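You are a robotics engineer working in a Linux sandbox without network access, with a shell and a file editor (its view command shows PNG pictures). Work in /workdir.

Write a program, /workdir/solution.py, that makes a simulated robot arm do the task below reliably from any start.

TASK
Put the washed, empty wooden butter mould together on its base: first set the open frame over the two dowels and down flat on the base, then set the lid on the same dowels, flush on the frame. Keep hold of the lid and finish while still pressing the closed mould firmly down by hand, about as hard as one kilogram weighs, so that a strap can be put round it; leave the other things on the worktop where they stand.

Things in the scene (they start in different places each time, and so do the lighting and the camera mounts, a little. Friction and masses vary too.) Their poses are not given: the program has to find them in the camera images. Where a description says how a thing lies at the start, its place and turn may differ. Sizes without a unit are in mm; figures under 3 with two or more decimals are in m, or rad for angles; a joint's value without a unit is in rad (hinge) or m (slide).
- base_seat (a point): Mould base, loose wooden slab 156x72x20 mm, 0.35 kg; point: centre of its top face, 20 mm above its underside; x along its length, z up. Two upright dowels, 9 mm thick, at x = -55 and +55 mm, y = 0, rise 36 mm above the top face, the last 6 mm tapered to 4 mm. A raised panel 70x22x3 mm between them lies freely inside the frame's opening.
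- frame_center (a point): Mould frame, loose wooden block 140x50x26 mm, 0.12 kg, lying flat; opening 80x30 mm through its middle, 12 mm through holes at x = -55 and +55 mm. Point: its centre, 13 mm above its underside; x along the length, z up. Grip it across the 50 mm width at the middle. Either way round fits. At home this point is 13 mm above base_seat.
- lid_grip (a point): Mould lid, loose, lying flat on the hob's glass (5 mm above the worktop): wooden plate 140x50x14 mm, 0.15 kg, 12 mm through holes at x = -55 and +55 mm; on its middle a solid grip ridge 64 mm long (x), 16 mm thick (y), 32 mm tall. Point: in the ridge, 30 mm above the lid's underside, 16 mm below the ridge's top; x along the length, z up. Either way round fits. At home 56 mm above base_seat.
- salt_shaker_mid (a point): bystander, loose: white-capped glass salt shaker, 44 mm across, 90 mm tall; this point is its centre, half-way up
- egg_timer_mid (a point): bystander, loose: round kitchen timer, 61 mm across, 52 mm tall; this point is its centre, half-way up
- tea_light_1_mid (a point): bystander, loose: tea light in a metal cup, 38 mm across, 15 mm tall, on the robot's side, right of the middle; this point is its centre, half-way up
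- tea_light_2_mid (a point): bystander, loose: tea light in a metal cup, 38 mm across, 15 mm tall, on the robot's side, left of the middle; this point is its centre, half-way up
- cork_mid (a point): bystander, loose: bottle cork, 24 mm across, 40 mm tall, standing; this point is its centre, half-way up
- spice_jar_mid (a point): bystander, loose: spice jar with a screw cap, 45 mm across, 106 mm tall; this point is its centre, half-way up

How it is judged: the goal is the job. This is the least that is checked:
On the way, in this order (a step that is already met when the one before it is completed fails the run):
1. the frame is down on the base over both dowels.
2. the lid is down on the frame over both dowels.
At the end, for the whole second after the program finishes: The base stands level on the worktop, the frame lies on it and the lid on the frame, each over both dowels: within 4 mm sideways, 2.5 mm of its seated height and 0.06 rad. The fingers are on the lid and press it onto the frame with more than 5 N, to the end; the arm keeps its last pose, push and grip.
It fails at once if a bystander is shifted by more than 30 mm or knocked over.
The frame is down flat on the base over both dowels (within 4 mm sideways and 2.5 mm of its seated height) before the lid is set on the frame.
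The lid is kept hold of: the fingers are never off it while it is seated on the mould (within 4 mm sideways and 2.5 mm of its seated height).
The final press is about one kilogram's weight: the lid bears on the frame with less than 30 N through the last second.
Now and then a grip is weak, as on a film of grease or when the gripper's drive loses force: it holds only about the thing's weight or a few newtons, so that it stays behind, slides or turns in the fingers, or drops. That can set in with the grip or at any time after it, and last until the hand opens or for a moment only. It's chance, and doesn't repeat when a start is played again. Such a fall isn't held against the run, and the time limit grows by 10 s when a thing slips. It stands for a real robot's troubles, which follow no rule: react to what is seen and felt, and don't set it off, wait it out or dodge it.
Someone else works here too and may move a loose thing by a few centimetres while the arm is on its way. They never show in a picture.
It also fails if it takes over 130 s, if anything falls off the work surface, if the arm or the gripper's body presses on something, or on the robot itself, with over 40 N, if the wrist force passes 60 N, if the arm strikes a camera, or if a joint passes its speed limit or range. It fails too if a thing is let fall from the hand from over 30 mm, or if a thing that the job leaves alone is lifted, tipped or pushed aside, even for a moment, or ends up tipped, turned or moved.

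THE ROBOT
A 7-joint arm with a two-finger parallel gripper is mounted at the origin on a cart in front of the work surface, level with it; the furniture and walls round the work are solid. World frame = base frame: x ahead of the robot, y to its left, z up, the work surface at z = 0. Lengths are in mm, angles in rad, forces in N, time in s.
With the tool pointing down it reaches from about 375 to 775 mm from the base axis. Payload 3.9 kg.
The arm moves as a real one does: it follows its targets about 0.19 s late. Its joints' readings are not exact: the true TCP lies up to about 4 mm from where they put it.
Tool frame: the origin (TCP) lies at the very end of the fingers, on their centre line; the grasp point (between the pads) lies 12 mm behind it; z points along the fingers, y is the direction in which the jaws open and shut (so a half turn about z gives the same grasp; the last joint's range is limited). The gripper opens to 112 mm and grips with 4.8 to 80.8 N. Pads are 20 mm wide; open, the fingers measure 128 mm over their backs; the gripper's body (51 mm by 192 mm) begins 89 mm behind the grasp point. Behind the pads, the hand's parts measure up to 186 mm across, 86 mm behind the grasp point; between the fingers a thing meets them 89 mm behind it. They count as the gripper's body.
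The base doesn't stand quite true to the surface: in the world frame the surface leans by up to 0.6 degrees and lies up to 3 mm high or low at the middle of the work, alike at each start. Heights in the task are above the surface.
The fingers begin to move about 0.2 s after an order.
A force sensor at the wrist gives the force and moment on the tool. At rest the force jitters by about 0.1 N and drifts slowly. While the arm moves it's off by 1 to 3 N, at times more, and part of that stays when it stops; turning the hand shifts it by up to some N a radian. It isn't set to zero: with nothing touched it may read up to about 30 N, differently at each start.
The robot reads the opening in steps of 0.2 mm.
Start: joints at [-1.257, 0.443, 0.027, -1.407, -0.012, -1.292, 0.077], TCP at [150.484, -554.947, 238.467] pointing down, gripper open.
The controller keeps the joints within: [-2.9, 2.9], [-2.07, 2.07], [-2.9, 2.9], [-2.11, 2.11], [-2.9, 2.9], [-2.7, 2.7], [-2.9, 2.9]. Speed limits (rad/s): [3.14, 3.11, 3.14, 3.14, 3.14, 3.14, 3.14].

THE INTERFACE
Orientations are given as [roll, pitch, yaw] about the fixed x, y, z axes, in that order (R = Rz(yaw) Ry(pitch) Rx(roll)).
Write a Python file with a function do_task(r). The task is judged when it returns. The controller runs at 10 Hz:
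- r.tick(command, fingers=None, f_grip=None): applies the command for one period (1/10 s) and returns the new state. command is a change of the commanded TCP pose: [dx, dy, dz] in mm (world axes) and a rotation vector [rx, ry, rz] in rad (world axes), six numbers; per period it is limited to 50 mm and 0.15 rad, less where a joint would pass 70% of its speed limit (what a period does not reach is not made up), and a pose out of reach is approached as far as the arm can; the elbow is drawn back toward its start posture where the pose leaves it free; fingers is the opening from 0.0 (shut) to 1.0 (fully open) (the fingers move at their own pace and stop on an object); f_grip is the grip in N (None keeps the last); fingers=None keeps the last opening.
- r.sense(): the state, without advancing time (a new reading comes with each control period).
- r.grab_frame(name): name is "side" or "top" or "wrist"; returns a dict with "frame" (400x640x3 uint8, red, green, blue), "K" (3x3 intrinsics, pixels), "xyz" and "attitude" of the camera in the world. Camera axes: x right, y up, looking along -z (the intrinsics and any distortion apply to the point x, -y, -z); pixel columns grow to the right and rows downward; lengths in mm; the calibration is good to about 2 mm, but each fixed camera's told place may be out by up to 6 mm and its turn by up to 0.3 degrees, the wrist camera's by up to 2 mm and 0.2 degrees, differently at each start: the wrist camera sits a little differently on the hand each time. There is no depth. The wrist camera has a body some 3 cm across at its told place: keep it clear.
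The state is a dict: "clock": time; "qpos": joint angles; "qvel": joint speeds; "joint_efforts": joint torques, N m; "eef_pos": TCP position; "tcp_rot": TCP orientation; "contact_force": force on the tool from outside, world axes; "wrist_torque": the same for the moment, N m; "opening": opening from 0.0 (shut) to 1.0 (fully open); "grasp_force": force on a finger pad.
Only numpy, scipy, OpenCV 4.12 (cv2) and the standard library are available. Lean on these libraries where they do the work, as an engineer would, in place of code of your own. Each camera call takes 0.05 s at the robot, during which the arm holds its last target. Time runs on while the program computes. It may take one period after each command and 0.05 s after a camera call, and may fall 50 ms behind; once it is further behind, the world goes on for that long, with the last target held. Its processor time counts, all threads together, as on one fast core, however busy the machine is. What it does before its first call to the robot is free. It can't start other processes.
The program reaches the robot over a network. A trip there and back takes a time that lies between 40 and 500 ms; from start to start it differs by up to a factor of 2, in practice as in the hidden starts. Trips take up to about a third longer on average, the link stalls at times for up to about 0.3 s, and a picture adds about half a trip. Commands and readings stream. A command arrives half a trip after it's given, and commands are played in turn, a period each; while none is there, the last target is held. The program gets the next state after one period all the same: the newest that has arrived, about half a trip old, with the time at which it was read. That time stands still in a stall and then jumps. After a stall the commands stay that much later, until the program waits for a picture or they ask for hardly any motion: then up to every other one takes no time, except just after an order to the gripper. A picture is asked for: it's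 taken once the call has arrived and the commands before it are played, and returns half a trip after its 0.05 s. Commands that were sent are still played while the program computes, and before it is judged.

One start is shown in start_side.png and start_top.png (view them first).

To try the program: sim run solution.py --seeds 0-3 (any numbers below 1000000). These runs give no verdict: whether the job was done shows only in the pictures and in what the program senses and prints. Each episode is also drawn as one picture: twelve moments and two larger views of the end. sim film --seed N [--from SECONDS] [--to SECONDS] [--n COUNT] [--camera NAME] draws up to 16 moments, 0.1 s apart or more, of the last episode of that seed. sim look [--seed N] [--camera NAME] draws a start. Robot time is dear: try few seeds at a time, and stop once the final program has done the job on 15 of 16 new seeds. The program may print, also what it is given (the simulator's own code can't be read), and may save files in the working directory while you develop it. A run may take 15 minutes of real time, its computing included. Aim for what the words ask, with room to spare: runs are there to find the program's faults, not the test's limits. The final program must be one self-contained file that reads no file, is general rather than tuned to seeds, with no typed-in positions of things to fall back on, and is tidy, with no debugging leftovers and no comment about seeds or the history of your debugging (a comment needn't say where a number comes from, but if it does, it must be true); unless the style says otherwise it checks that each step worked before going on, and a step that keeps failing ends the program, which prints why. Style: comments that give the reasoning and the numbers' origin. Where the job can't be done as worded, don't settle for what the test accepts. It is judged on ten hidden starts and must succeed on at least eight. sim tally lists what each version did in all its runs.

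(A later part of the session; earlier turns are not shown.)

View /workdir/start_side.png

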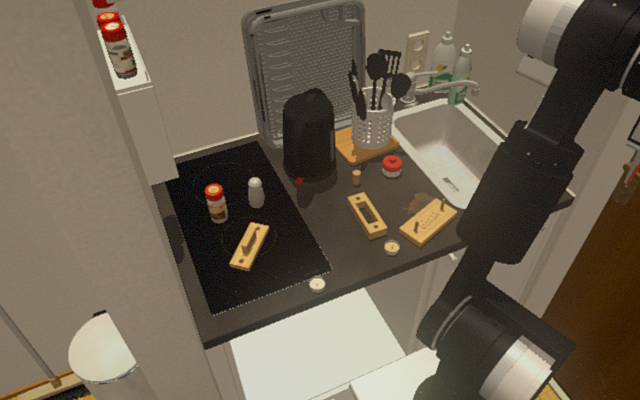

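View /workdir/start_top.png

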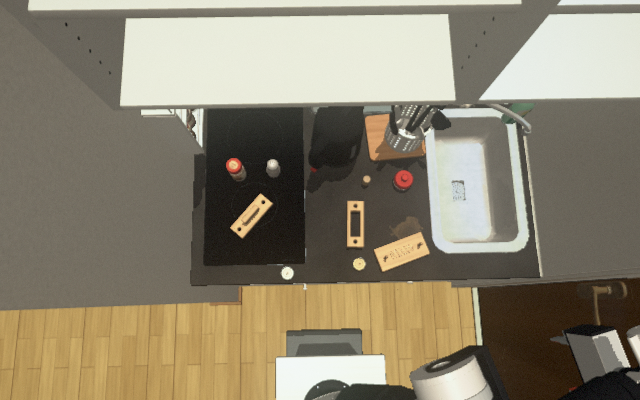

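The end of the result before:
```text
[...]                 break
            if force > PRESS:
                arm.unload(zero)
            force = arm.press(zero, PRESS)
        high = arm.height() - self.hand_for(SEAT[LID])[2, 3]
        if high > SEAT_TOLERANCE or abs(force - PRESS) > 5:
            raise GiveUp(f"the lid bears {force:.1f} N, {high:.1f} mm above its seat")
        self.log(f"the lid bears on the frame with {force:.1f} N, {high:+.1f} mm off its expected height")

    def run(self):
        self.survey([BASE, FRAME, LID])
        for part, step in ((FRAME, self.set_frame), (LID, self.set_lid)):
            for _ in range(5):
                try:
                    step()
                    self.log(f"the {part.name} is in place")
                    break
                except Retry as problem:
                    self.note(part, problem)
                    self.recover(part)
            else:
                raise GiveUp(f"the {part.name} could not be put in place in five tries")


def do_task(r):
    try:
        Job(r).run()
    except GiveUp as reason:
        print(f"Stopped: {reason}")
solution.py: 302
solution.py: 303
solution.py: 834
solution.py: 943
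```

```bash
cd /workdir && cat -n solution.py | sed -n 1,480p
```

```bash
cd /workdir && cat -n solution.py | sed -n 480,1000p
```

```text
     1	"""Assemble the butter mould: frame over the dowels, lid on top, then press.
     2	
     3	The top camera finds the parts roughly; the wrist camera then measures each by
     4	fitting its known edges. The held part and the base are measured in the same
     5	picture, so the errors of the camera mount and of the joints cancel, which is
     6	what makes the 1.5 mm play between hole and dowel reachable.
     7	
     8	Lengths in mm, angles in rad, forces in N. Poses are 4x4 matrices; a part's
     9	origin is the centre of its underside, x along its length, z up.
    10	"""
    11	from itertools import product
    12	
    13	import cv2
    14	import numpy as np
    15	from scipy.optimize import least_squares
    16	from scipy.spatial.transform import Rotation
    17	
    18	cv2.setNumThreads(1)
    19	
    20	# --- The mould, from the task ---
    21	BASE_HEIGHT, FRAME_HEIGHT, PLATE_HEIGHT, RIDGE_HEIGHT = 20.0, 26.0, 14.0, 32.0
    22	DOWEL_X, DOWEL_TOP, HOLE_RADIUS = 55.0, BASE_HEIGHT + 36.0, 6.0
    23	HOB_HEIGHT = 5.0
    24	SEAT_TOLERANCE = 4.0        # a lid caught on a dowel's taper or tip stands 4 to 10 mm high
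    25	PRESS = 9.8 + 1.5           # one kilogram by hand, plus the lid's own 0.15 kg
    26	
    27	# --- The fixed kitchen, triangulated from camera pictures ---
    28	WORKTOP_FRONT, KETTLE_X = 370.0, 730.0
    29	SINK_Y, HOB_Y, WALL_Y = -330.0, 70.0, 412.0
    30	KETTLE = ((803.0, -40.0, 74.0), (728.0, 24.0, 20.0))   # x, y, radius of its body and handle
    31	COUNTER = ((WORKTOP_FRONT, KETTLE_X), (SINK_Y, HOB_Y))
    32	WORKTOP = ((WORKTOP_FRONT, KETTLE_X), (SINK_Y, WALL_Y))
    33	TURNING_ROOM = (570.0, 240.0)   # below this x and y the hand can spin clear of kettle and wall
    34	FREE_COUNTER = ((430.0, -320.0), (590.0, -20.0))  # a part held here clears kettle and hob things
    35	SURVEY_Z = 220.0            # the wrist's top, 400 above the TCP, stays under the cabinet (645)
    36	
    37	# --- The arm ---
    38	TICK = 0.1
    39	LAST_ADJUSTMENT = 108.0     # s: redoing the press takes up to 20 of the 130 allowed
    40	STROKE = 112.0
    41	DELAY_TICKS = 7             # command to reading took about 0.6 s in trials
    42	WRIST_UP, WRIST_OUT = 310.0, 120.0   # wrist housing: this far above and left of the TCP (pictures)
    43	CAMERA_OUT = 83.0           # wrist camera along tool x, from its told pose
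    44	YAW_RANGE = 2.6             # about the arm's heading; joint 7 allows 2.9
    45	TRAVEL_Z = 135.0            # clears the tallest bystander: the 106 mm jar on the 5 mm hob
    46	DOWN = Rotation.from_euler("x", np.pi)
    47	
    48	NEAR = 3.0                  # pixels: an edge sought further off than this must be an outline
    49	CELL = 2.0                  # grid of the coarse search: finer than a top-camera pixel (3 mm)
    50	ANGLES = np.radians(np.arange(0, 180, 3))
    51	TEMPLATE_CELLS = 48         # half size: covers the base's diagonal and its dark surround
    52	
    53	
    54	class Retry(Exception):
    55	    """A step did not work; it may be tried again."""
    56	
    57	
    58	class Dropped(Retry):
    59	    """The part has left the fingers."""
    60	
    61	
    62	class GiveUp(Exception):
    63	    """The job cannot go on."""
    64	
    65	
    66	# ---------------------------------------------------------------- geometry
    67	
    68	def pose(xyz=(0, 0, 0), rotation=None):
    69	    matrix = np.eye(4)
    70	    matrix[:3, 3] = xyz
    71	    if rotation is not None:
    72	        matrix[:3, :3] = rotation.as_matrix()
    73	    return matrix
    74	
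    75	
    76	def level(xyz, yaw):
    77	    return pose(xyz, Rotation.from_euler("z", yaw))
    78	
    79	
    80	def raised(matrix, dz):
    81	    return pose((0, 0, dz)) @ matrix
    82	
    83	
    84	def at_height(matrix, z):
    85	    return raised(matrix, z - matrix[2, 3])
    86	
    87	
    88	def transform(matrix, points):
    89	    return points @ matrix[:3, :3].T + matrix[:3, 3]
    90	
    91	
    92	def yaw_of(matrix):
    93	    return np.arctan2(matrix[1, 0], matrix[0, 0])
    94	
    95	
    96	def wrap(angle):
    97	    return (angle + np.pi) % (2 * np.pi) - np.pi
    98	
    99	
   100	def facing(part_pose, yaw):
   101	    """Of a part's two equivalent poses, the one whose x axis is nearer to yaw."""
   102	    flip = abs(wrap(yaw_of(part_pose) - yaw)) > np.pi / 2
   103	    return part_pose @ level((0, 0, 0), np.pi * flip)
   104	
   105	
   106	def hole_shift(a, b):
   107	    """How far the two holes lie apart between two poses of a part (2x3)."""
   108	    holes = np.array([[DOWEL_X, 0, 0], [-DOWEL_X, 0, 0]])
   109	    return transform(a, holes) - transform(b, holes)
   110	
   111	
   112	def box(xs, ys, zs):
   113	    return np.array(list(product(xs, ys, zs)), float)
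   114	
   115	
   116	# ---------------------------------------------------------------- part models
   117	
   118	def rectangle_rim(half_x, half_y):
   119	    """Points every 2 mm along a rectangle, short of its corners, with outward normals."""
   120	    rows = []
   121	    for sign in (-1, 1):
   122	        rows += [(x, sign * half_y, 0, sign) for x in np.arange(4 - half_x, half_x - 3, 2)]
   123	        rows += [(sign * half_x, y, sign, 0) for y in np.arange(4 - half_y, half_y - 3, 2)]
   124	    return np.array(rows, float)
   125	
   126	
   127	class Part:
   128	    """A slab with through openings: edge samples to fit and templates to search with.
   129	
   130	    `block` is a box (half x, half y, height) standing on the slab. It hides edges behind it,
   131	    and its own edges are sampled too if they are `sharp`.
   132	    """
   133	
   134	    def __init__(self, name, half_size, height, holes=False, opening=None, rounding=0.0,
   135	                 block=None, sharp=False):
   136	        self.name, self.height, self.holes, self.opening = name, height, holes, opening
   137	        half_x, half_y = half_size
   138	        low, high = rounding / 2, height - rounding
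   139	        self.slab = self.outer = box((-half_x, half_x), (-half_y, half_y), (low, high))
   140	        self.block = None
   141	
   142	        rims = [(rectangle_rim(half_x, half_y), low, high, "outer")]
   143	        if opening:
   144	            rims.append((rectangle_rim(*opening) * (1, 1, -1, -1), low, high, "inner"))
   145	        if holes:
   146	            turn = np.linspace(0, 2 * np.pi, 24, endpoint=False)
   147	            radial = np.c_[np.cos(turn), np.sin(turn)]
   148	            rims += [(np.c_[HOLE_RADIUS * radial + (x, 0), -radial], low, high, "inner")
   149	                     for x in (-DOWEL_X, DOWEL_X)]
   150	        if block:
   151	            x, y, top = *block[:2], height + block[2]
   152	            self.block = box((-x, x), (-y, y), (height, top))
   153	            self.outer = np.vstack([self.slab, self.block])
   154	            if sharp:
   155	                rims.append((rectangle_rim(x, y), height, top, "block"))
   156	
   157	        # Each rim sample exists twice: at the top of its wall, then at the foot.
   158	        rim = np.vstack([samples for samples, *_ in rims])
   159	        counts = [len(samples) for samples, *_ in rims]
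   160	        feet, tops, kinds = (np.repeat(column, counts) for column in list(zip(*rims))[1:])
   161	        self.points = np.c_[np.tile(rim[:, :2], (2, 1)), np.r_[tops, feet]]
   162	        self.normals = np.c_[np.tile(rim[:, 2:], (2, 1)), np.zeros(2 * len(rim))]
   163	        self.upper = np.arange(2 * len(rim)) < len(rim)
   164	        self.inner, self.on_block = np.tile(kinds == "inner", 2), np.tile(kinds == "block", 2)
   165	        self.templates = [self._template(half_x, half_y, angle) for angle in ANGLES]
   166	
   167	    def is_open(self, x, y):
   168	        """Is there a way through the slab at (x, y)?"""
   169	        result = self.holes & (np.hypot(abs(x) - DOWEL_X, y) < HOLE_RADIUS)
   170	        if self.opening:
   171	            result |= (abs(x) < self.opening[0]) & (abs(y) < self.opening[1])
   172	        return result
   173	
   174	    def _template(self, half_x, half_y, angle):
   175	        """Positive on the top face, negative round it and in its openings; a match scores 1."""
   176	        axis = CELL * np.arange(-TEMPLATE_CELLS, TEMPLATE_CELLS + 1)
   177	        u, v = np.meshgrid(axis, axis)
   178	        x, y = u * np.cos(angle) + v * np.sin(angle), v * np.cos(angle) - u * np.sin(angle)
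   179	        outside = np.maximum(abs(x) - half_x, abs(y) - half_y)
   180	        dark = ((outside > 0) & (outside < 8)) | self.is_open(x, y)
   181	        wood = (outside <= 0) & ~dark
   182	        return (0.5 * (wood / wood.sum() - dark / dark.sum())).astype(np.float32)
   183	
   184	
   185	# The base's edges are rounded: its outline fits a slab cut by 4 mm on top and 2 mm below.
   186	BASE = Part("base", (78, 36), BASE_HEIGHT, rounding=4.0)
   187	FRAMED_BASE = Part("base", (78, 36), BASE_HEIGHT, rounding=4.0,
   188	                   block=(70, 25, FRAME_HEIGHT), sharp=True)
   189	FRAME = Part("frame", (70, 25), FRAME_HEIGHT, holes=True, opening=(40, 15))
   190	LID = Part("lid", (70, 25), PLATE_HEIGHT, holes=True, block=(32, 8, RIDGE_HEIGHT))
   191	
   192	GRIP_WIDTH = {FRAME: 50.0, LID: 16.0}
   193	# 15 N slips at about 28 N (measured), which protects the frame if it meets a dowel tip.
   194	# The lid's grip must be able to carry the press by friction alone.
   195	GRIP_FORCE = {FRAME: 15.0, LID: 20.0}
   196	LIGHT_GRIP = 5.0            # the least the gripper gives: a part slides in it at about 10 N
   197	JAW_MARGIN = 16.0           # 8 a side covers the camera's error and spares the neighbours
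   198	SEAT = {FRAME: BASE_HEIGHT, LID: BASE_HEIGHT + FRAME_HEIGHT}
   199	# Stages of the descent: (down to this far above the seat, speed, force that stops it). Slow
   200	# at the dowel tips, while a frame that fell would leave the pads, and at the seat itself.
   201	DESCENT = {FRAME: ((17, 5.0, 6.0), (3, 15.0, 6.0), (-4, 1.5, 3.0)),
   202	           LID: ((4, 3.0, 6.0), (-1.5, 0.5, 2.0), (-8, 1.0, 2.0))}
   203	# The frame passes over the dowels and the 52 mm timer; the lid has to leave the hob.
   204	CARRY_Z = {FRAME: 80.0, LID: TRAVEL_Z + PLATE_HEIGHT}
   205	
   206	# How far a fit may move from its first guess: x, y, z, roll, pitch, yaw, in the part's axes.
   207	LYING = (10, 10, 5, 0.002, 0.004, 0.2)
   208	PROPPED = (10, 10, 15, 0.2, 0.2, 0.2)       # fallen with one side on something
   209	KNOWN_HEIGHT = (10, 10, 0.05, 0.0005, 0.0005, 0.2)
   210	HELD = (5, 2, 8, 0.002, 0.001, 0.008)
   211	HELD_TURNED = (5, 2, 8, 0.002, 0.1, 0.008)  # the flat pads let a part turn only in pitch
   212	ON_DOWELS = (1, 1, 2, 0.003, 0.02, 0.01)
   213	CONFIRMED, SURE = 0.65, 0.85    # shares of the outline: enough to act on, and to stop looking
   214	
   215	
   216	# ---------------------------------------------------------------- vision
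   217	
   218	class View:
   219	    """One picture with its camera model; `hand` is the TCP pose if it is the wrist's."""
   220	
   221	    def __init__(self, shot, hand=None, opening=None):
   222	        rgb = shot["frame"].astype(np.float32)
   223	        # Yellow wood is high in this channel, lit or shaded; the counter and hob are low.
   224	        self.wood = rgb[..., 0] - 0.6 * rgb[..., 2]
   225	        self.bright = rgb[..., 0] + rgb[..., 1] - 0.8 * rgb[..., 2]
   226	        self.K = shot["K"]
   227	        self.eye = np.asarray(shot["xyz"], float)
   228	        self.axes = (Rotation.from_euler("xyz", shot["attitude"]) * DOWN).as_matrix()
   229	        self.hand = hand
   230	        self.hidden = np.zeros(self.wood.shape, bool)
   231	        if hand is not None:
   232	            self.hidden[318:] = True        # the gripper's body fills the rows from 322 on
   233	            for side in (-1, 1):
   234	                for width, zs in ((8, (-55, 0)), (40, (-100, -55))):   # finger, then its carriage
   235	                    ys = side * opening / 2, side * (opening / 2 + width)
   236	                    self.hidden |= self.cover(hand, box((-12, 12), ys, zs), margin=4)
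   237	
   238	    def project(self, points):
   239	        camera = (points - self.eye) @ self.axes
   240	        return camera[..., :2] / camera[..., 2:] * self.K[0, 0] + self.K[:2, 2]
   241	
   242	    def cover(self, matrix, corners, margin=3):
   243	        """Mask of the pixels that a convex solid covers, grown by margin pixels."""
   244	        hull = cv2.convexHull(np.rint(self.project(transform(matrix, corners))).astype(np.int32))
   245	        mask = np.zeros(self.wood.shape, np.uint8)
   246	        cv2.fillConvexPoly(mask, hull, 1)
   247	        cv2.polylines(mask, [hull], True, 1, 2 * margin + 1)
   248	        return mask.astype(bool)
   249	
   250	    @staticmethod
   251	    def sample(image, pixels, outside=0.0):
   252	        return cv2.remap(image.astype(np.float32, copy=False), pixels.astype(np.float32), None,
   253	                         cv2.INTER_LINEAR, borderValue=outside)
   254	
   255	    def search(self, part, z, area, hidden=False):
   256	        """Best level pose of a part within area, underside at z, and its score (1 is perfect)."""
   257	        pad = CELL * TEMPLATE_CELLS
   258	        x, y = np.meshgrid(*(np.arange(low - pad, high + pad, CELL) for low, high in area))
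   259	        pixels = self.project(np.dstack([x, y, np.full_like(x, z + part.height)]))
   260	        plan = self.sample(self.wood, pixels)
   261	        seen = self.sample(self.hidden | hidden, pixels, outside=1.0) == 0
   262	        seen &= x > WORKTOP_FRONT           # the floor is wooden too
   263	        if not seen.any():
   264	            return level((x.mean(), y.mean(), z), 0.0), 0.0
   265	        # Most of the plan is bare surface; even shaded wood reads well above it. Unseen counts 0.
   266	        threshold = max(np.percentile(plan[seen], 40) + 35, 60)
   267	        evidence = (np.clip((plan - threshold) / 22, -1, 1) * seen).astype(np.float32)
   268	
   269	        def match(k):
   270	            scores = cv2.matchTemplate(evidence, part.templates[k % len(ANGLES)], cv2.TM_CCORR)
   271	            _, score, _, place = cv2.minMaxLoc(scores)
   272	            return score, k, place
   273	
   274	        best = max(map(match, range(0, len(ANGLES), 3)))
   275	        score, k, (column, row) = max(best, match(best[1] - 1), match(best[1] + 1))
   276	        return level((x[0, column] + pad, y[row, 0] + pad, z), ANGLES[k % len(ANGLES)]), score
   277	
   278	    def _visible_edges(self, part, matrix, hidden, backdrop):
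   279	        """Samples in sight: indices, pixels, normals, is outline, uncertainty, has dark beyond."""
   280	        points, upper = part.points, part.upper
   281	        eye = transform(np.linalg.inv(matrix), self.eye)
   282	        pixels = self.project(transform(matrix, points))
   283	        along = self.project(transform(matrix, points + np.cross(part.normals, (0, 0, 1)))) - pixels
   284	        normals = along[:, ::-1] * (1, -1) / np.linalg.norm(along, axis=1, keepdims=True)
   285	
   286	        wall_seen = np.sum((eye - points) * part.normals, axis=1) > 0
   287	        # Where the line of sight crosses the slab's other face tells if it passes through.
   288	        other_z = part.height - points[:, 2:]
   289	        crossing = eye + (points - eye) * (other_z - eye[2]) / (points[:, 2:] - eye[2])
   290	        through = ~part.inner | part.is_open(crossing[:, 0], crossing[:, 1])
   291	        # A thin wall blurs its two edges into one, which is then known only to half its width.
   292	        wall = abs(np.sum((np.roll(pixels, len(pixels) // 2, axis=0) - pixels) * normals, axis=1))
   293	        thin = wall_seen & (wall < 4)
   294	
   295	        beyond = (pixels + 2.5 * normals)[None]
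   296	        seen = upper | wall_seen & through
   297	        seen &= self.sample(self.hidden | hidden, pixels[None], outside=1.0)[0] == 0
   298	        outline = through & (upper != wall_seen)
   299	        if backdrop is not None:
   300	            outline &= self.sample(backdrop, beyond)[0] < 0.5
   301	        if part.block is not None:
   302	            seen &= part.on_block | (self.sample(self.cover(matrix, part.block), pixels[None])[0] == 0)
   303	            outline &= ~part.on_block | (self.sample(self.cover(matrix, part.slab, 0), beyond)[0] < 0.5)
   304	        # The top face against the dark is sharp. Dim walls and wood against wood are less so,
   305	        # and a frame on the base has some play.
   306	        sharp = outline & upper & ~part.on_block
   307	        sigma = np.hypot(np.where(sharp, 0.4, 0.8), np.where(thin, wall / 2, 0))
   308	        # A true outline has something darker beyond it than the top face within.
   309	        within = (pixels - (2.5 + wall * ~upper)[:, None] * normals)[None]
   310	        stands_out = self.sample(self.wood, beyond)[0] < 0.8 * self.sample(self.wood, within)[0]
   311	        stands_out |= part.inner            # too little shows through a hole to tell
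   312	        return (np.flatnonzero(seen),
   313	                *(values[seen] for values in (pixels, normals, outline, sigma, stands_out)))
   314	
   315	    def _find_edges(self, pixels, normals, outline, upper, reach):
   316	        """Offset of the strongest edge along each normal, and whether there is one."""
   317	        steps = np.arange(-reach - 1, reach + 1.01, 0.25)
   318	        path = pixels[:, None] + steps[:, None] * normals[:, None]
   319	        if reach > NEAR:
   320	            # At a wall's foot, cap the level: a lit top against the wall would outdo the outline.
   321	            profile = self.sample(self.wood, path)
   322	            cap = profile.min(axis=1) + np.where(upper, 255, 55)
   323	            profile = 2 * np.minimum(profile, cap[:, None])
   324	        else:
   325	            profile = self.sample(self.bright, path)
   326	        fall = profile[:, :-4] - profile[:, 4:]         # over one pixel
   327	        fall = np.where(outline[:, None], fall, abs(fall))
   328	        fall = cv2.GaussianBlur(fall, (7, 1), 1.5)
   329	        is_peak = (fall[:, 1:-1] >= fall[:, :-2]) & (fall[:, 1:-1] > fall[:, 2:])
   330	        strength, steps = fall[:, 1:-1] * is_peak, steps[3:-3]
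   331	        best = np.argmax(strength * np.exp(-0.5 * (steps / reach) ** 2), axis=1)
   332	        found = strength[np.arange(len(best)), best] > np.where(outline, 15, 6)
   333	        return steps[best] - 0.25 * outline, found      # bright wood blooms a quarter pixel
   334	
   335	    def fit(self, part, guess, freedom, hidden=False, backdrop=None, reaches=(11, 7, 4, 2.5, 2)):
   336	        """Refine a pose on the part's edges. Returns it and the share of outline confirmed.
   337	
   338	        That share is the lesser of the sides' and the ends', so a pose that has slid along
   339	        the part does not pass. `backdrop` masks wood behind it, which leaves no dark outline.
   340	        """
   341	        def moved(change):
   342	            return guess @ pose(change[:3], Rotation.from_rotvec(change[3:]))
   343	
   344	        def misfit(change):
   345	            shift = self.project(transform(moved(change), part.points[seen])) - pixels
   346	            return np.sum(shift * normals, axis=1) - offset
   347	
   348	        def residuals(change):
   349	            # Stray edges (shadows, grain) saturate. Neighbouring samples err alike: half weight.
   350	            soft = 0.6 * reach
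   351	            return np.r_[(soft * np.arctan(misfit(change) / soft) / sigma)[found] / 2,
   352	                         change / freedom]
   353	
   354	        best = np.zeros(6)
   355	        for reach in reaches:
   356	            seen, pixels, normals, outline, sigma, stands_out = self._visible_edges(
   357	                part, moved(best), hidden, backdrop)
   358	            if outline.sum() < 15:
   359	                return guess, 0.0
   360	            offset, found = self._find_edges(pixels, normals, outline, part.upper[seen], reach)
   361	            if reach > NEAR:
   362	                found &= outline
   363	            best = least_squares(residuals, best, x_scale=freedom, max_nfev=6).x
   364	
   365	        # A wall may be as dark as the counter or as bright as the top: either of its edges will do.
   366	        rim = seen % (len(part.points) // 2)
   367	        confirmed = stands_out & np.isin(rim, rim[found & (abs(misfit(best)) < 2.5 * sigma)])
   368	        at_end = abs(part.normals[seen, 0]) > 0.7
   369	        return moved(best), min(confirmed[group].mean()
   370	                                for group in (outline & at_end, outline & ~at_end)
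   371	                                if group.sum() >= 8)
   372	
   373	    def find(self, part, last, radius, freedom, hidden=False, backdrop=None):
   374	        """The best fit within radius of the last known pose, and its share of outline."""
   375	        def guesses():
   376	            yield last
   377	            unseen = hidden if backdrop is None else hidden | backdrop
   378	            rough, _ = self.search(part, last[2, 3], last[:2, 3:] + (-radius, radius), unseen)
   379	            # The stain on the counter can draw the search along a part, dark walls across it.
   380	            for shift in ((0, 0), (-15, 0), (15, 0), (0, -18), (0, 18), (-30, 0), (30, 0)):
   381	                yield facing(rough, yaw_of(last)) @ pose((*shift, 0))
   382	
   383	        fits = []
   384	        for guess in guesses():
   385	            fits.append(self.fit(part, guess, freedom, hidden, backdrop))
   386	            if fits[-1][1] > SURE:
   387	                break
   388	        return max(fits, key=lambda fit: fit[1])
   389	
   390	
   391	# ---------------------------------------------------------------- motion
   392	
   393	class Arm:
   394	    """Smooth moves of the TCP. The hand's turn is kept as an unwrapped yaw and a lean."""
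   395	
   396	    def __init__(self, robot):
   397	        self.robot = robot
   398	        self.state = robot.sense()
   399	        self.target = self._coordinates(self.measured(), self.state["tcp_rot"][2])
   400	        self.mount = None                   # TCP pose in the wrist camera's frame
   401	        self.grip_width = None              # set while a part is carried
   402	
   403	    def measured(self):
   404	        return pose(self.state["eef_pos"], Rotation.from_euler("xyz", self.state["tcp_rot"]))
   405	
   406	    @property
   407	    def opening(self):
   408	        return self.state["opening"] * STROKE
   409	
   410	    @property
   411	    def commanded(self):
   412	        return pose(self.target[:3], self._rotation(self.target))
   413	
   414	    @staticmethod
   415	    def _rotation(coordinates):
   416	        return (Rotation.from_rotvec([*coordinates[4:], 0])
   417	                * Rotation.from_euler("z", coordinates[3]) * DOWN)
   418	
   419	    @staticmethod
   420	    def _coordinates(matrix, near_yaw):
   421	        """x, y, z, yaw (unwrapped towards near_yaw), lean about x, lean about y."""
   422	        lean = Rotation.align_vectors([matrix[:3, 2]], [[0, 0, -1]])[0]
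   423	        yaw = yaw_of(lean.inv().as_matrix() @ matrix[:3, :3])
   424	        return np.r_[matrix[:3, 3], near_yaw + wrap(yaw - near_yaw), lean.as_rotvec()[:2]]
   425	
   426	    def _goal(self, matrix):
   427	        """Joint 7 is centred when the yaw equals the arm's heading, so unwrap about that."""
   428	        return self._coordinates(matrix, np.arctan2(matrix[1, 3], matrix[0, 3]))
   429	
   430	    def _tick(self, target, **gripper):
   431	        turn = (self._rotation(target) * self._rotation(self.target).inv()).as_rotvec()
   432	        self.state = self.robot.tick([*(target[:3] - self.target[:3]), *turn], **gripper)
   433	        self.target = target
   434	        if self.grip_width and self.opening < self.grip_width - 4:
   435	            self.grip_width = None
   436	            raise Dropped("the part fell out of the fingers")
   437	
   438	    def wait(self, ticks):
   439	        for _ in range(ticks):
   440	            self._tick(self.target)
   441	
   442	    def _glide(self, goal, speed=350.0):
   443	        """Cosine ramp; peaks of 1.3 rad/s stay under the controller's 0.15 rad a period."""
   444	        start, way = self.target, goal - self.target
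   445	        length = np.linalg.norm(way[:3])
   446	        time = np.pi / 2 * max(length / speed, np.linalg.norm(way[3:]) / 1.3)
   447	        time = max(time, np.pi * np.sqrt(length / 2 / 800))     # at most 800 mm/s^2
   448	        ticks = int(np.ceil(time / TICK - 1e-3))
   449	        for k in range(1, ticks + 1):
   450	            self._tick(start + way * (1 - np.cos(np.pi * k / ticks)) / 2)
   451	
   452	    def move(self, matrix, speed=350.0):
   453	        self._glide(self._goal(matrix), speed)
   454	
   455	    def travel(self, matrix, z):
   456	        """Up to z, across, and down; large turns are made away from kettle and wall."""
   457	        goal = self._goal(matrix)
   458	        stops = [self.target.copy(), goal.copy()]
   459	        if abs(goal[3] - self.target[3]) > 0.3:
   460	            inward = [np.r_[np.minimum(s[:2], TURNING_ROOM), z, s[3], 0, 0] for s in stops]
   461	            stops[1:1] = inward
   462	        for stop in stops:
   463	            stop[2] = z
   464	            self._glide(stop)
   465	        self._glide(goal)
   466	
   467	    def fingers(self, width, force=None):
   468	        self._tick(self.target, fingers=width / STROKE, f_grip=force)
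   469	
   470	    def await_fingers(self):
   471	        self.wait(DELAY_TICKS)
   472	        for _ in range(15):
   473	            before, clock = self.opening, self.state["clock"]
   474	            self.wait(1)
   475	            if self.state["clock"] > clock and abs(self.opening - before) < 0.3:
   476	                break
   477	
   478	    def look(self):
   479	        """A wrist picture, with the hand's pose at that very moment.
   480
```

```text
   480	
   481	        The arm creeps on for a second after a move, so the hand's pose is derived from
   482	        the camera's. The first look waits that second out to learn the mount, and to tie
   483	        the commanded pose to the readings (the arm sags a little before it first moves).
   484	        """
   485	        self.wait(3 if self.mount is not None else 15)
   486	        shot = self.robot.grab_frame("wrist")
   487	        self.wait(1)
   488	        camera = pose(shot["xyz"], Rotation.from_euler("xyz", shot["attitude"]))
   489	        if self.mount is None:
   490	            self.mount = np.linalg.inv(camera) @ self.measured()
   491	            self.target = self._coordinates(self.measured(), self.target[3])
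   492	        return View(shot, camera @ self.mount, self.opening)
   493	
   494	    def force(self, ticks=3):
   495	        """Mean upward force reading over the next periods."""
   496	        readings = []
   497	        for _ in range(ticks):
   498	            self.wait(1)
   499	            readings.append(self.state["contact_force"][2])
   500	        return float(np.mean(readings))
   501	
   502	    def nudge(self, dz):
   503	        self._tick(self.target + (0, 0, dz, 0, 0, 0))
   504	
   505	    def feel_down(self, z, speed, zero, limit):
   506	        """Go down towards z at a steady speed; True if stopped by a force over limit.
   507	
   508	        Against the worktop the arm gave 15 N/mm, so with its delay each mm/s overshoots by 9 N.
   509	        """
   510	        while self.target[2] > z + 1e-6:
   511	            self.nudge(-min(speed * TICK, self.target[2] - z))
   512	            if self.state["contact_force"][2] - zero > limit:
   513	                return True
   514	        return False
   515	
   516	    def height(self):
   517	        return self.state["eef_pos"][2]
   518	
   519	    def await_elbow(self):
   520	        """Wait until the controller has all but finished drawing the elbow back.
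   521	
   522	        While it does, the shoulder sticks and the tool is driven into whatever it touches:
   523	        in trials by 5 N/s at 1.3 mrad/s of joint 3. The drift falls to a third every 7 s.
   524	        """
   525	        angles = []
   526	        while len(angles) < 150 and self.state["clock"] < LAST_ADJUSTMENT - 10:
   527	            self.wait(1)
   528	            angles.append(self.state["qpos"][2])
   529	            if len(angles) > 15 and abs(angles[-1] - angles[-16]) < 0.0011:
   530	                break
   531	
   532	    def rest(self, depth):
   533	        """Put the target `depth` under the measured pose."""
   534	        self._tick(self._coordinates(raised(self.measured(), -depth), self.target[3]))
   535	
   536	    def press(self, zero, wanted):
   537	        """Build the force up from below; returns it once it has been steady for 1.5 s.
   538	
   539	        The joints stick and then give way with a jump, so the target follows the hand, lower
   540	        only while force is lacking. The last 2 N come from the commands still on their way.
   541	        """
   542	        depth = 0.0
   543	        for _ in range(60):
   544	            lack = wanted - (self.state["contact_force"][2] - zero)
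   545	            if lack < 2.0:
   546	                break
   547	            depth = np.clip(depth + 0.015, min(0.08 * lack, 0.6), 1.0)
   548	            self.rest(depth)
   549	        self.rest(0.1)
   550	        forces = [self.force(1) for _ in range(15)]
   551	        while np.ptp(forces[-15:]) > 1.2 and len(forces) < 50 and forces[-1] - zero < wanted + 6:
   552	            forces.append(self.force(1))
   553	        return np.mean(forces[-5:]) - zero
   554	
   555	    def unload(self, zero):
   556	        """The sticking joints give no fine release, so come off altogether and touch again."""
   557	        touch_z = self.height()
   558	        while self.state["contact_force"][2] - zero > 3 and self.target[2] < touch_z + 9:
   559	            self.nudge(0.5)
   560	        self.wait(DELAY_TICKS)
   561	        self.move(at_height(self.commanded, touch_z + 1.2), speed=8)
   562	        self.wait(DELAY_TICKS)
   563	        self.feel_down(touch_z - 1, 0.4, zero, 1.5)
   564	
   565	
   566	# ---------------------------------------------------------------- the job
   567	
   568	def hand_over(part_pose, height):
   569	    """Hand pose `height` above a part's origin, jaws across it, leaning off wall and kettle.
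   570	
   571	    The wrist housing needs room, and so does the gripper's 192 x 51 body, 101 above the TCP.
   572	    """
   573	    x, y, _ = transform(part_pose, box((-26, 0, 26), (-96, 96), (0,))).T
   574	    off_wall = max((part_pose[1, 3] + WRIST_OUT + 12 - WALL_Y) / WRIST_UP,
   575	                   (y.max() + 3 - WALL_Y) / 101)
   576	    off_kettle = 0.0
   577	    for centre_x, centre_y, radius in KETTLE:
   578	        chord = (radius + 7) ** 2 - (y - centre_y) ** 2
   579	        overlap = (x - centre_x + np.sqrt(abs(chord)))[chord > 0]
   580	        off_kettle = max(off_kettle, overlap.max(initial=0) / 101)
   581	
   582	    # Leaning further than this, one pad would hardly reach the frame's side or the lid's ridge.
   583	    lean = np.clip((off_kettle, off_wall), 0, (0.2, 0.3))
   584	    fingers = np.r_[lean, -np.sqrt(1 - lean @ lean)] if lean.any() else -part_pose[:3, 2]
   585	    jaws = np.cross(fingers, part_pose[:3, 0])
   586	    jaws /= np.linalg.norm(jaws)
   587	    hand = part_pose @ pose((0, 0, height))
   588	    hand[:3, :3] = np.c_[np.cross(jaws, fingers), jaws, fingers]
   589	    return hand
   590	
   591	
   592	class Job:
   593	    def __init__(self, robot):
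   594	        self.robot = robot
   595	        self.arm = Arm(robot)
   596	        self.park = self.arm.commanded      # out of the top camera's way
   597	        self.where = {}                     # last known pose of each part
   598	        self.base_model = BASE              # FRAMED_BASE once the frame is on
   599	        self.surface_z = None               # of the counter, measured at the frame
   600	        self.in_hand = None                 # pose of the held part in the tool frame
   601	        self.grasped_at = None
   602	        self.free_force = None              # force reading with the held part touching nothing
   603	        self.frame_fell = False
   604	
   605	    def log(self, text):
   606	        print(f"{self.arm.state['clock']:6.1f} s  {text}")
   607	
   608	    # --- finding things ---
   609	
   610	    def survey(self, parts):
   611	        """Rough poses from the top camera; each part found is masked for the next."""
   612	        view = View(self.robot.grab_frame("top"))
   613	        taken = False
   614	        for part in parts:
   615	            z, area = (HOB_HEIGHT, WORKTOP) if part is LID else (0.0, COUNTER)
   616	            found, score = view.search(part, z, area, taken)
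   617	            if score < 0.4:                 # parts in plain sight scored over 0.55
   618	                raise GiveUp(f"the {part.name} is not to be seen")
   619	            self.where[part] = at_height(found, self.where.get(part, found)[2, 3])
   620	            taken = taken | view.cover(found, part.slab, margin=1)
   621	
   622	    def locate(self, view, part, radius):
   623	        """Find the frame or lid near its last known pose and update that; False if not seen."""
   624	        last = self.where[part]
   625	        last = level((*last[:2, 3], HOB_HEIGHT if last[1, 3] > HOB_Y else 0.0), yaw_of(last))
   626	        base = view.cover(self.where[BASE], self.base_model.outer, 1)
   627	        found, support = view.find(part, last, radius, LYING, backdrop=base)
   628	        found = level(found[:3, 3], yaw_of(found))
   629	        if support < SURE:
   630	            propped, its_support = view.find(part, raised(found, 8), 20, PROPPED, backdrop=base)
   631	            if its_support > max(support + 0.2, SURE):
   632	                found, support = propped, its_support
   633	        if support >= CONFIRMED:
   634	            self.where[part] = found
   635	        return support >= CONFIRMED
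   636	
   637	    def locate_base(self, view, model, held):
   638	        """Find the base past the held part and update its pose; False if not seen.
   639	
   640	        Half of it may be hidden, too little to judge its height by, so that is kept.
   641	        """
   642	        last = self.where[BASE]
   643	        hidden = view.cover(view.hand @ self.in_hand, held.outer)
   644	        found, support = view.find(model, last, 80, KNOWN_HEIGHT, hidden)
   645	        if support >= CONFIRMED:
   646	            self.where[BASE] = level((*found[:2, 3], last[2, 3]), yaw_of(found))
   647	        return support >= CONFIRMED
   648	
   649	    def find_again(self, part):
   650	        """Look from higher up, then, with the arm out of the way, through the top camera."""
   651	        arm = self.arm
   652	        arm.move(at_height(arm.commanded, SURVEY_Z))
   653	        if not self.locate(arm.look(), part, 200):
   654	            arm.travel(self.park, SURVEY_Z)
   655	            self.survey([BASE, part])
   656	        raise Retry(f"the {part.name} was not where expected")
   657	
   658	    def choose_end(self, part):
   659	        """Either way round fits: take the one that suits joint 7 and the wrist camera."""
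   660	        def cost(option):
   661	            heading = np.arctan2(option[1, 3], option[0, 3])
   662	            twist = wrap(yaw_of(option) - heading)
   663	            camera_x, camera_y = option[:2, 3] + CAMERA_OUT * option[:2, 0]
   664	            # One unit is a radian of turning. The camera should keep 70 mm from kettle and
   665	            # wall, and stay over the worktop, as the wooden floor spoils outlines.
   666	            crowded = max(camera_x + 70 - KETTLE_X, camera_y + 70 - WALL_Y, 0)
   667	            return (100 * (abs(twist) > YAW_RANGE) + abs(heading + twist - self.arm.target[3])
   668	                    + crowded / 10 + max(WORKTOP_FRONT + 30 - camera_x, 0) / 20)
   669	
   670	        lies = self.where[part]
   671	        self.where[part] = min((lies, facing(lies, yaw_of(lies) + np.pi)), key=cost)
   672	
   673	    def check_grip(self, view, part, allowed, backdrop=None):
   674	        """Measure the held part in the hand; False if unclear. Its holes may move by `allowed`."""
   675	        expected = view.hand @ self.in_hand
   676	        found, support = view.fit(part, expected, HELD_TURNED, backdrop=backdrop)
   677	        # Pitch reads only to about 0.025 from above, so believe no turn smaller than twice that.
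   678	        if abs(found[:3, 0] @ expected[:3, 2]) < 0.05:
   679	            found, support = view.fit(part, expected, HELD, backdrop=backdrop)
   680	        if support < CONFIRMED:
   681	            return False
   682	        slip = np.linalg.norm(hole_shift(found, expected), axis=1).max()
   683	        if slip > allowed:
   684	            raise Retry(f"it has slipped {slip:.0f} mm in the fingers")
   685	        self.in_hand = np.linalg.inv(view.hand) @ found
   686	        return True
   687	
   688	    # --- picking up ---
   689	
   690	    def line_up(self, part):
   691	        """Bring the open fingers 12 mm over the part until a close look finds it unmoved."""
   692	        arm = self.arm
   693	        self.choose_end(part)
   694	        arm.travel(at_height(hand_over(self.where[part], 0), TRAVEL_Z), TRAVEL_Z)
   695	        if not self.locate(arm.look(), part, 90):
   696	            self.find_again(part)
   697	        for _ in range(4):
   698	            if abs(wrap(yaw_of(self.where[part]) - arm.target[3])) > 0.1:
   699	                self.choose_end(part)
   700	            before = self.where[part]
   701	            hover = hand_over(before, part.outer[:, 2].max() + 12)
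   702	            far = np.linalg.norm(hover[:2, 3] - arm.target[:2]) > 15
   703	            if far or abs(wrap(yaw_of(hover) - arm.target[3])) > 0.2:
   704	                arm.travel(hover, TRAVEL_Z)
   705	            else:
   706	                arm.move(hover)
   707	            if not self.locate(arm.look(), part, 70):
   708	                raise Retry(f"lost sight of the {part.name}")
   709	            if abs(hole_shift(self.where[part], before)[:, :2]).max() < 5:
   710	                return
   711	            self.log(f"the {part.name} has been moved")
   712	        raise Retry(f"the {part.name} does not stay in its place")
   713	
   714	    def tip_drop(self, part, hand):
   715	        """How far the lowest corner of the open fingers (20 x 8 each) lies below the TCP."""
   716	        tilt = abs(self.where[part][:3, 2] @ hand[:3, :2])
   717	        return tilt @ (10, (GRIP_WIDTH[part] + JAW_MARGIN) / 2 + 8)
   718	
   719	    def reach_frame(self):
   720	        """Tips 7 mm above the counter: the pads then cover most of the frame's sides."""
   721	        arm = self.arm
   722	        hand = hand_over(self.where[FRAME], 7)
   723	        hand = raised(hand, max(self.tip_drop(FRAME, hand) - 3, 0))
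   724	        if not self.frame_fell:
   725	            arm.move(hand, speed=80)
   726	            return
   727	        # It may now lie against the base or a tea light: feel the way, and grip above them.
   728	        arm.move(hand_over(self.where[FRAME], FRAME_HEIGHT), speed=40)
   729	        if arm.feel_down(hand[2, 3], 3.5, arm.force(DELAY_TICKS), 3.0):
   730	            arm.nudge(arm.height() - arm.target[2] + 1.5)
   731	
   732	    def reach_lid(self):
   733	        """Rest the fingertips on the plate beside the ridge: later they carry the press."""
   734	        arm = self.arm
   735	        zero = arm.force()
   736	        # Leaning jaws are centred half-way up the ridge, and their lowest corner lands first.
   737	        hand = hand_over(self.where[LID], PLATE_HEIGHT + RIDGE_HEIGHT / 2)
   738	        hand = hand @ pose((0, 0, RIDGE_HEIGHT / 2))
   739	        hand = raised(hand, self.tip_drop(LID, hand))
   740	        arm.move(raised(hand, 3.5), speed=80)
   741	        arm.wait(DELAY_TICKS)               # braking shows in the force reading
   742	        if not arm.feel_down(hand[2, 3] - 6, 2.0, zero, 2.5):
   743	            raise Retry("the fingertips did not find the lid's plate")
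   744	        arm.nudge(arm.height() - arm.target[2])
   745	
   746	    def pick(self, part):
   747	        arm = self.arm
   748	        arm.fingers(GRIP_WIDTH[part] + JAW_MARGIN)
   749	        self.line_up(part)
   750	        if part is LID:
   751	            self.reach_lid()
   752	        else:
   753	            self.reach_frame()
   754	        arm.fingers(0, GRIP_FORCE[FRAME])   # gently: leaning jaws roll the part on its edge
   755	        arm.await_fingers()
   756	        if abs(arm.opening - GRIP_WIDTH[part]) > 6:
   757	            raise Retry(f"the fingers closed to {arm.opening:.1f} mm on the {part.name}")
   758	
   759	        # The jaws centre the part and square it, except in pitch.
   760	        self.grasped_at = arm.commanded
   761	        held = np.linalg.inv(arm.measured()) @ self.where[part]
   762	        pitch = Rotation.from_euler("y", np.arctan2(-held[2, 0], held[0, 0]))
   763	        self.in_hand = pose((held[0, 3], 0, held[2, 3]), pitch * DOWN)
   764	        arm.grip_width = GRIP_WIDTH[part]
   765	        arm.move(raised(arm.commanded, 15), speed=60)
   766	        arm.fingers(0, GRIP_FORCE[part])
   767	        if not self.check_grip(arm.look(), part, 7):
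   768	            raise Retry("it is not seen square in the fingers")
   769	
   770	    def recover(self, part):
   771	        """After a failed step: lay the part back if it is still held, and clear the hand."""
   772	        arm = self.arm
   773	        try:
   774	            if arm.grip_width:
   775	                over = raised(self.grasped_at, 25)
   776	                if np.linalg.norm(over[:2, 3] - arm.target[:2]) > 5:
   777	                    arm.travel(over, CARRY_Z[part])
   778	                arm.fingers(0, LIGHT_GRIP)  # a slipped part slides back as it lands
   779	                arm.move(raised(self.grasped_at, 2), speed=30)
   780	        except Dropped as problem:
   781	            self.note(part, problem)
   782	        self.release(part)
   783	        arm.move(at_height(arm.commanded, TRAVEL_Z))
   784	
   785	    def release(self, part):
   786	        """Open the fingers, unless they are empty: then they may be inside the frame."""
   787	        arm = self.arm
   788	        if arm.grip_width is None:
   789	            arm.await_fingers()
   790	        arm.grip_width = None
   791	        if arm.opening > 2:
   792	            arm.fingers(GRIP_WIDTH[part] + JAW_MARGIN)
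   793	            arm.await_fingers()
   794	
   795	    def note(self, part, problem):
   796	        self.log(f"{part.name}: {problem}")
   797	        if isinstance(problem, Dropped):
   798	            self.frame_fell |= part is FRAME
   799	            below = self.arm.measured() @ self.in_hand
   800	            self.where[part] = level((*below[:2, 3], 0), yaw_of(below))
   801	
   802	    # --- setting on the dowels ---
   803	
   804	    def hand_for(self, height, aside=0.0):
   805	        """Hand pose that holds the part `height` above the base's underside, over the dowels."""
   806	        return self.where[BASE] @ pose((0, aside, height)) @ np.linalg.inv(self.in_hand)
   807	
   808	    def beside(self, distance):
   809	        """Hand pose to one side of the base: a side with room, and the nearer if both have it.
   810	
   811	        Taking the nearer also avoids carrying a part, which may fall, across the dowels.
   812	        """
   813	        def cost(hand):
   814	            place = hand[:2, 3]
   815	            return (10 * np.linalg.norm(place - np.clip(place, *FREE_COUNTER))
   816	                    + np.linalg.norm(place - self.arm.target[:2]))
   817	
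   818	        return min((self.hand_for(DOWEL_TOP + 12, side * distance) for side in (-1, 1)), key=cost)
   819	
   820	    def aim(self, part):
   821	        """Carry the part to just over the dowel tips and centre its holes on them."""
   822	        arm = self.arm
   823	        self.choose_end(BASE)
   824	        z = CARRY_Z[part]
   825	        # From 95 mm aside, base and held part both stand clear against the dark counter;
   826	        # further off if the base has been pushed under the hand or a tea light spoils the view.
   827	        for distance in (95, 135, 115):
   828	            stop = self.beside(distance)
   829	            arm.travel(stop, z)
   830	            z = stop[2, 3]
   831	            view, before = arm.look(), self.where[BASE]
   832	            self.free_force = arm.force(1)
   833	            self.locate_base(view, self.base_model, part)
   834	            if not self.check_grip(view, part, 8, view.cover(self.where[BASE], self.base_model.outer)):
   835	                continue
   836	            if abs(wrap(yaw_of(self.where[BASE]) - yaw_of(before))) > 0.1:
   837	                self.choose_end(BASE)
   838	
   839	            if self.centre(part, z):
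   840	                return
   841	        raise Retry("it and the base could not both be measured")
   842	
   843	    def centre(self, part, z):
   844	        """From straight above, an end and a side of the base show: correct until they agree."""
   845	        for _ in range(3):
   846	            before = self.where[BASE]
   847	            self.arm.travel(self.hand_for(DOWEL_TOP + 7), z)
   848	            if not self.locate_base(self.arm.look(), BASE, part):
   849	                break
   850	            shift = abs(hole_shift(self.where[BASE], before)).max()
   851	            if shift < 4:
   852	                return True
   853	            self.log(f"the base is {shift:.0f} mm from where it was seen")
   854	        return False
   855	
   856	    def lower(self, part):
   857	        """Feel the part down the dowels; returns the free hand's force reading, None if caught."""
   858	        arm = self.arm
   859	        arm.move(self.hand_for(DOWEL_TOP + 4))
   860	        zero = arm.force(6)
   861	        if abs(zero - self.free_force) > 3:     # already touching: the part has slid down
   862	            zero = self.free_force
   863	        seat_z = self.hand_for(SEAT[part])[2, 3]
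   864	        for stage, (above, speed, limit) in enumerate(DESCENT[part]):
   865	            touched = arm.feel_down(seat_z + above, speed, zero, limit)
   866	            if touched:
   867	                break
   868	            if part is LID and stage == 0:
   869	                arm.await_elbow()
   870	        if part is LID and arm.height() - seat_z > SEAT_TOLERANCE:
   871	            # On the dowel tips, or seated after sliding out? A light grip yields only if it slid.
   872	            arm.fingers(0, LIGHT_GRIP)
   873	            arm.wait(DELAY_TICKS)
   874	            arm.feel_down(seat_z + 1.5, 1.5, zero, 15.0)
   875	            arm.wait(DELAY_TICKS)
   876	            arm.fingers(0, GRIP_FORCE[LID])
   877	        high = arm.height() - seat_z
   878	        # A frame that stops short but past the 6 mm tapers has slid in the fingers: it is home.
   879	        if high > (SEAT_TOLERANCE if part is LID else 20):
   880	            self.log(f"the {part.name} caught {high:.0f} mm above its seat")
   881	            arm.move(self.hand_for(DOWEL_TOP + 12), speed=60)
   882	            return None
   883	        if part is FRAME and touched and -3 < high < 2:
   884	            self.where[BASE] = raised(self.where[BASE], high)    # touch beats sight for height
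   885	        return zero
   886	
   887	    def set_on_dowels(self, part):
   888	        for _ in range(2):
   889	            self.aim(part)
   890	            zero = self.lower(part)
   891	            if zero is not None:
   892	                return zero
   893	        raise Retry("it does not go over the dowels")
   894	
   895	    def frame_is_seated(self):
   896	        """Seen from the side, the frame's far edge stands out past the base by its height."""
   897	        for distance in (115, 145):
   898	            stop = self.beside(distance)
   899	            self.arm.travel(stop, stop[2, 3])
   900	            view = self.arm.look()
   901	            base, base_support = view.fit(FRAMED_BASE, self.where[BASE], KNOWN_HEIGHT)
   902	            home = raised(base, BASE_HEIGHT)
   903	            found, support = view.fit(FRAME, home, ON_DOWELS,
   904	                                      backdrop=view.cover(base, BASE.slab, 0), reaches=(4, 2.5, 2))
   905	            if min(support, base_support) > 0.6 and abs(hole_shift(found, home)).max() < 3:
   906	                return True
   907	        return False
   908	
   909	    def set_frame(self):
   910	        arm = self.arm
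   911	        self.pick(FRAME)
   912	        if self.surface_z is None:
   913	            self.surface_z = self.where[FRAME][2, 3]
   914	            self.where[BASE] = at_height(self.where[BASE], self.surface_z)
   915	        try:
   916	            self.set_on_dowels(FRAME)
   917	            arm.nudge(arm.height() - arm.target[2] + 0.5)
   918	        except Dropped as problem:
   919	            if np.linalg.norm((arm.measured() - self.hand_for(0))[:2, 3]) > 10:
   920	                raise
   921	            self.note(FRAME, problem)       # right over the dowels: it may have slid home
   922	        self.release(FRAME)
   923	        if not self.frame_is_seated():
   924	            self.where[FRAME] = self.where[BASE]
   925	            raise Retry("it is not down on the base")
   926	        self.base_model = FRAMED_BASE
   927	
   928	    def set_lid(self):
   929	        """From its first touch on the frame the lid is never let go, whatever happens."""
   930	        arm = self.arm
   931	        self.pick(LID)
   932	        zero = self.set_on_dowels(LID)
   933	        force = arm.press(zero, PRESS)
   934	        for _ in range(3):
   935	            if -2.5 < force - PRESS < 3.5 or arm.state["clock"] > LAST_ADJUSTMENT:
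   936	                break
   937	            if force > PRESS:
   938	                arm.unload(zero)
   939	            force = arm.press(zero, PRESS)
   940	        high = arm.height() - self.hand_for(SEAT[LID])[2, 3]
   941	        if high > SEAT_TOLERANCE or abs(force - PRESS) > 5:
   942	            raise GiveUp(f"the lid bears {force:.1f} N, {high:.1f} mm above its seat")
   943	        self.log(f"the lid bears on the frame with {force:.1f} N, {high:+.1f} mm off its expected height")
   944	
   945	    def run(self):
   946	        self.survey([BASE, FRAME, LID])
   947	        for part, step in ((FRAME, self.set_frame), (LID, self.set_lid)):
   948	            for _ in range(5):
   949	                try:
   950	                    step()
   951	                    self.log(f"the {part.name} is in place")
   952	                    break
   953	                except Retry as problem:
   954	                    self.note(part, problem)
   955	                    self.recover(part)
   956	            else:
   957	                raise GiveUp(f"the {part.name} could not be put in place in five tries")
   958	
   959	
   960	def do_task(r):
   961	    try:
   962	        Job(r).run()
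   963	    except GiveUp as reason:
   964	        print(f"Stopped: {reason}")
```

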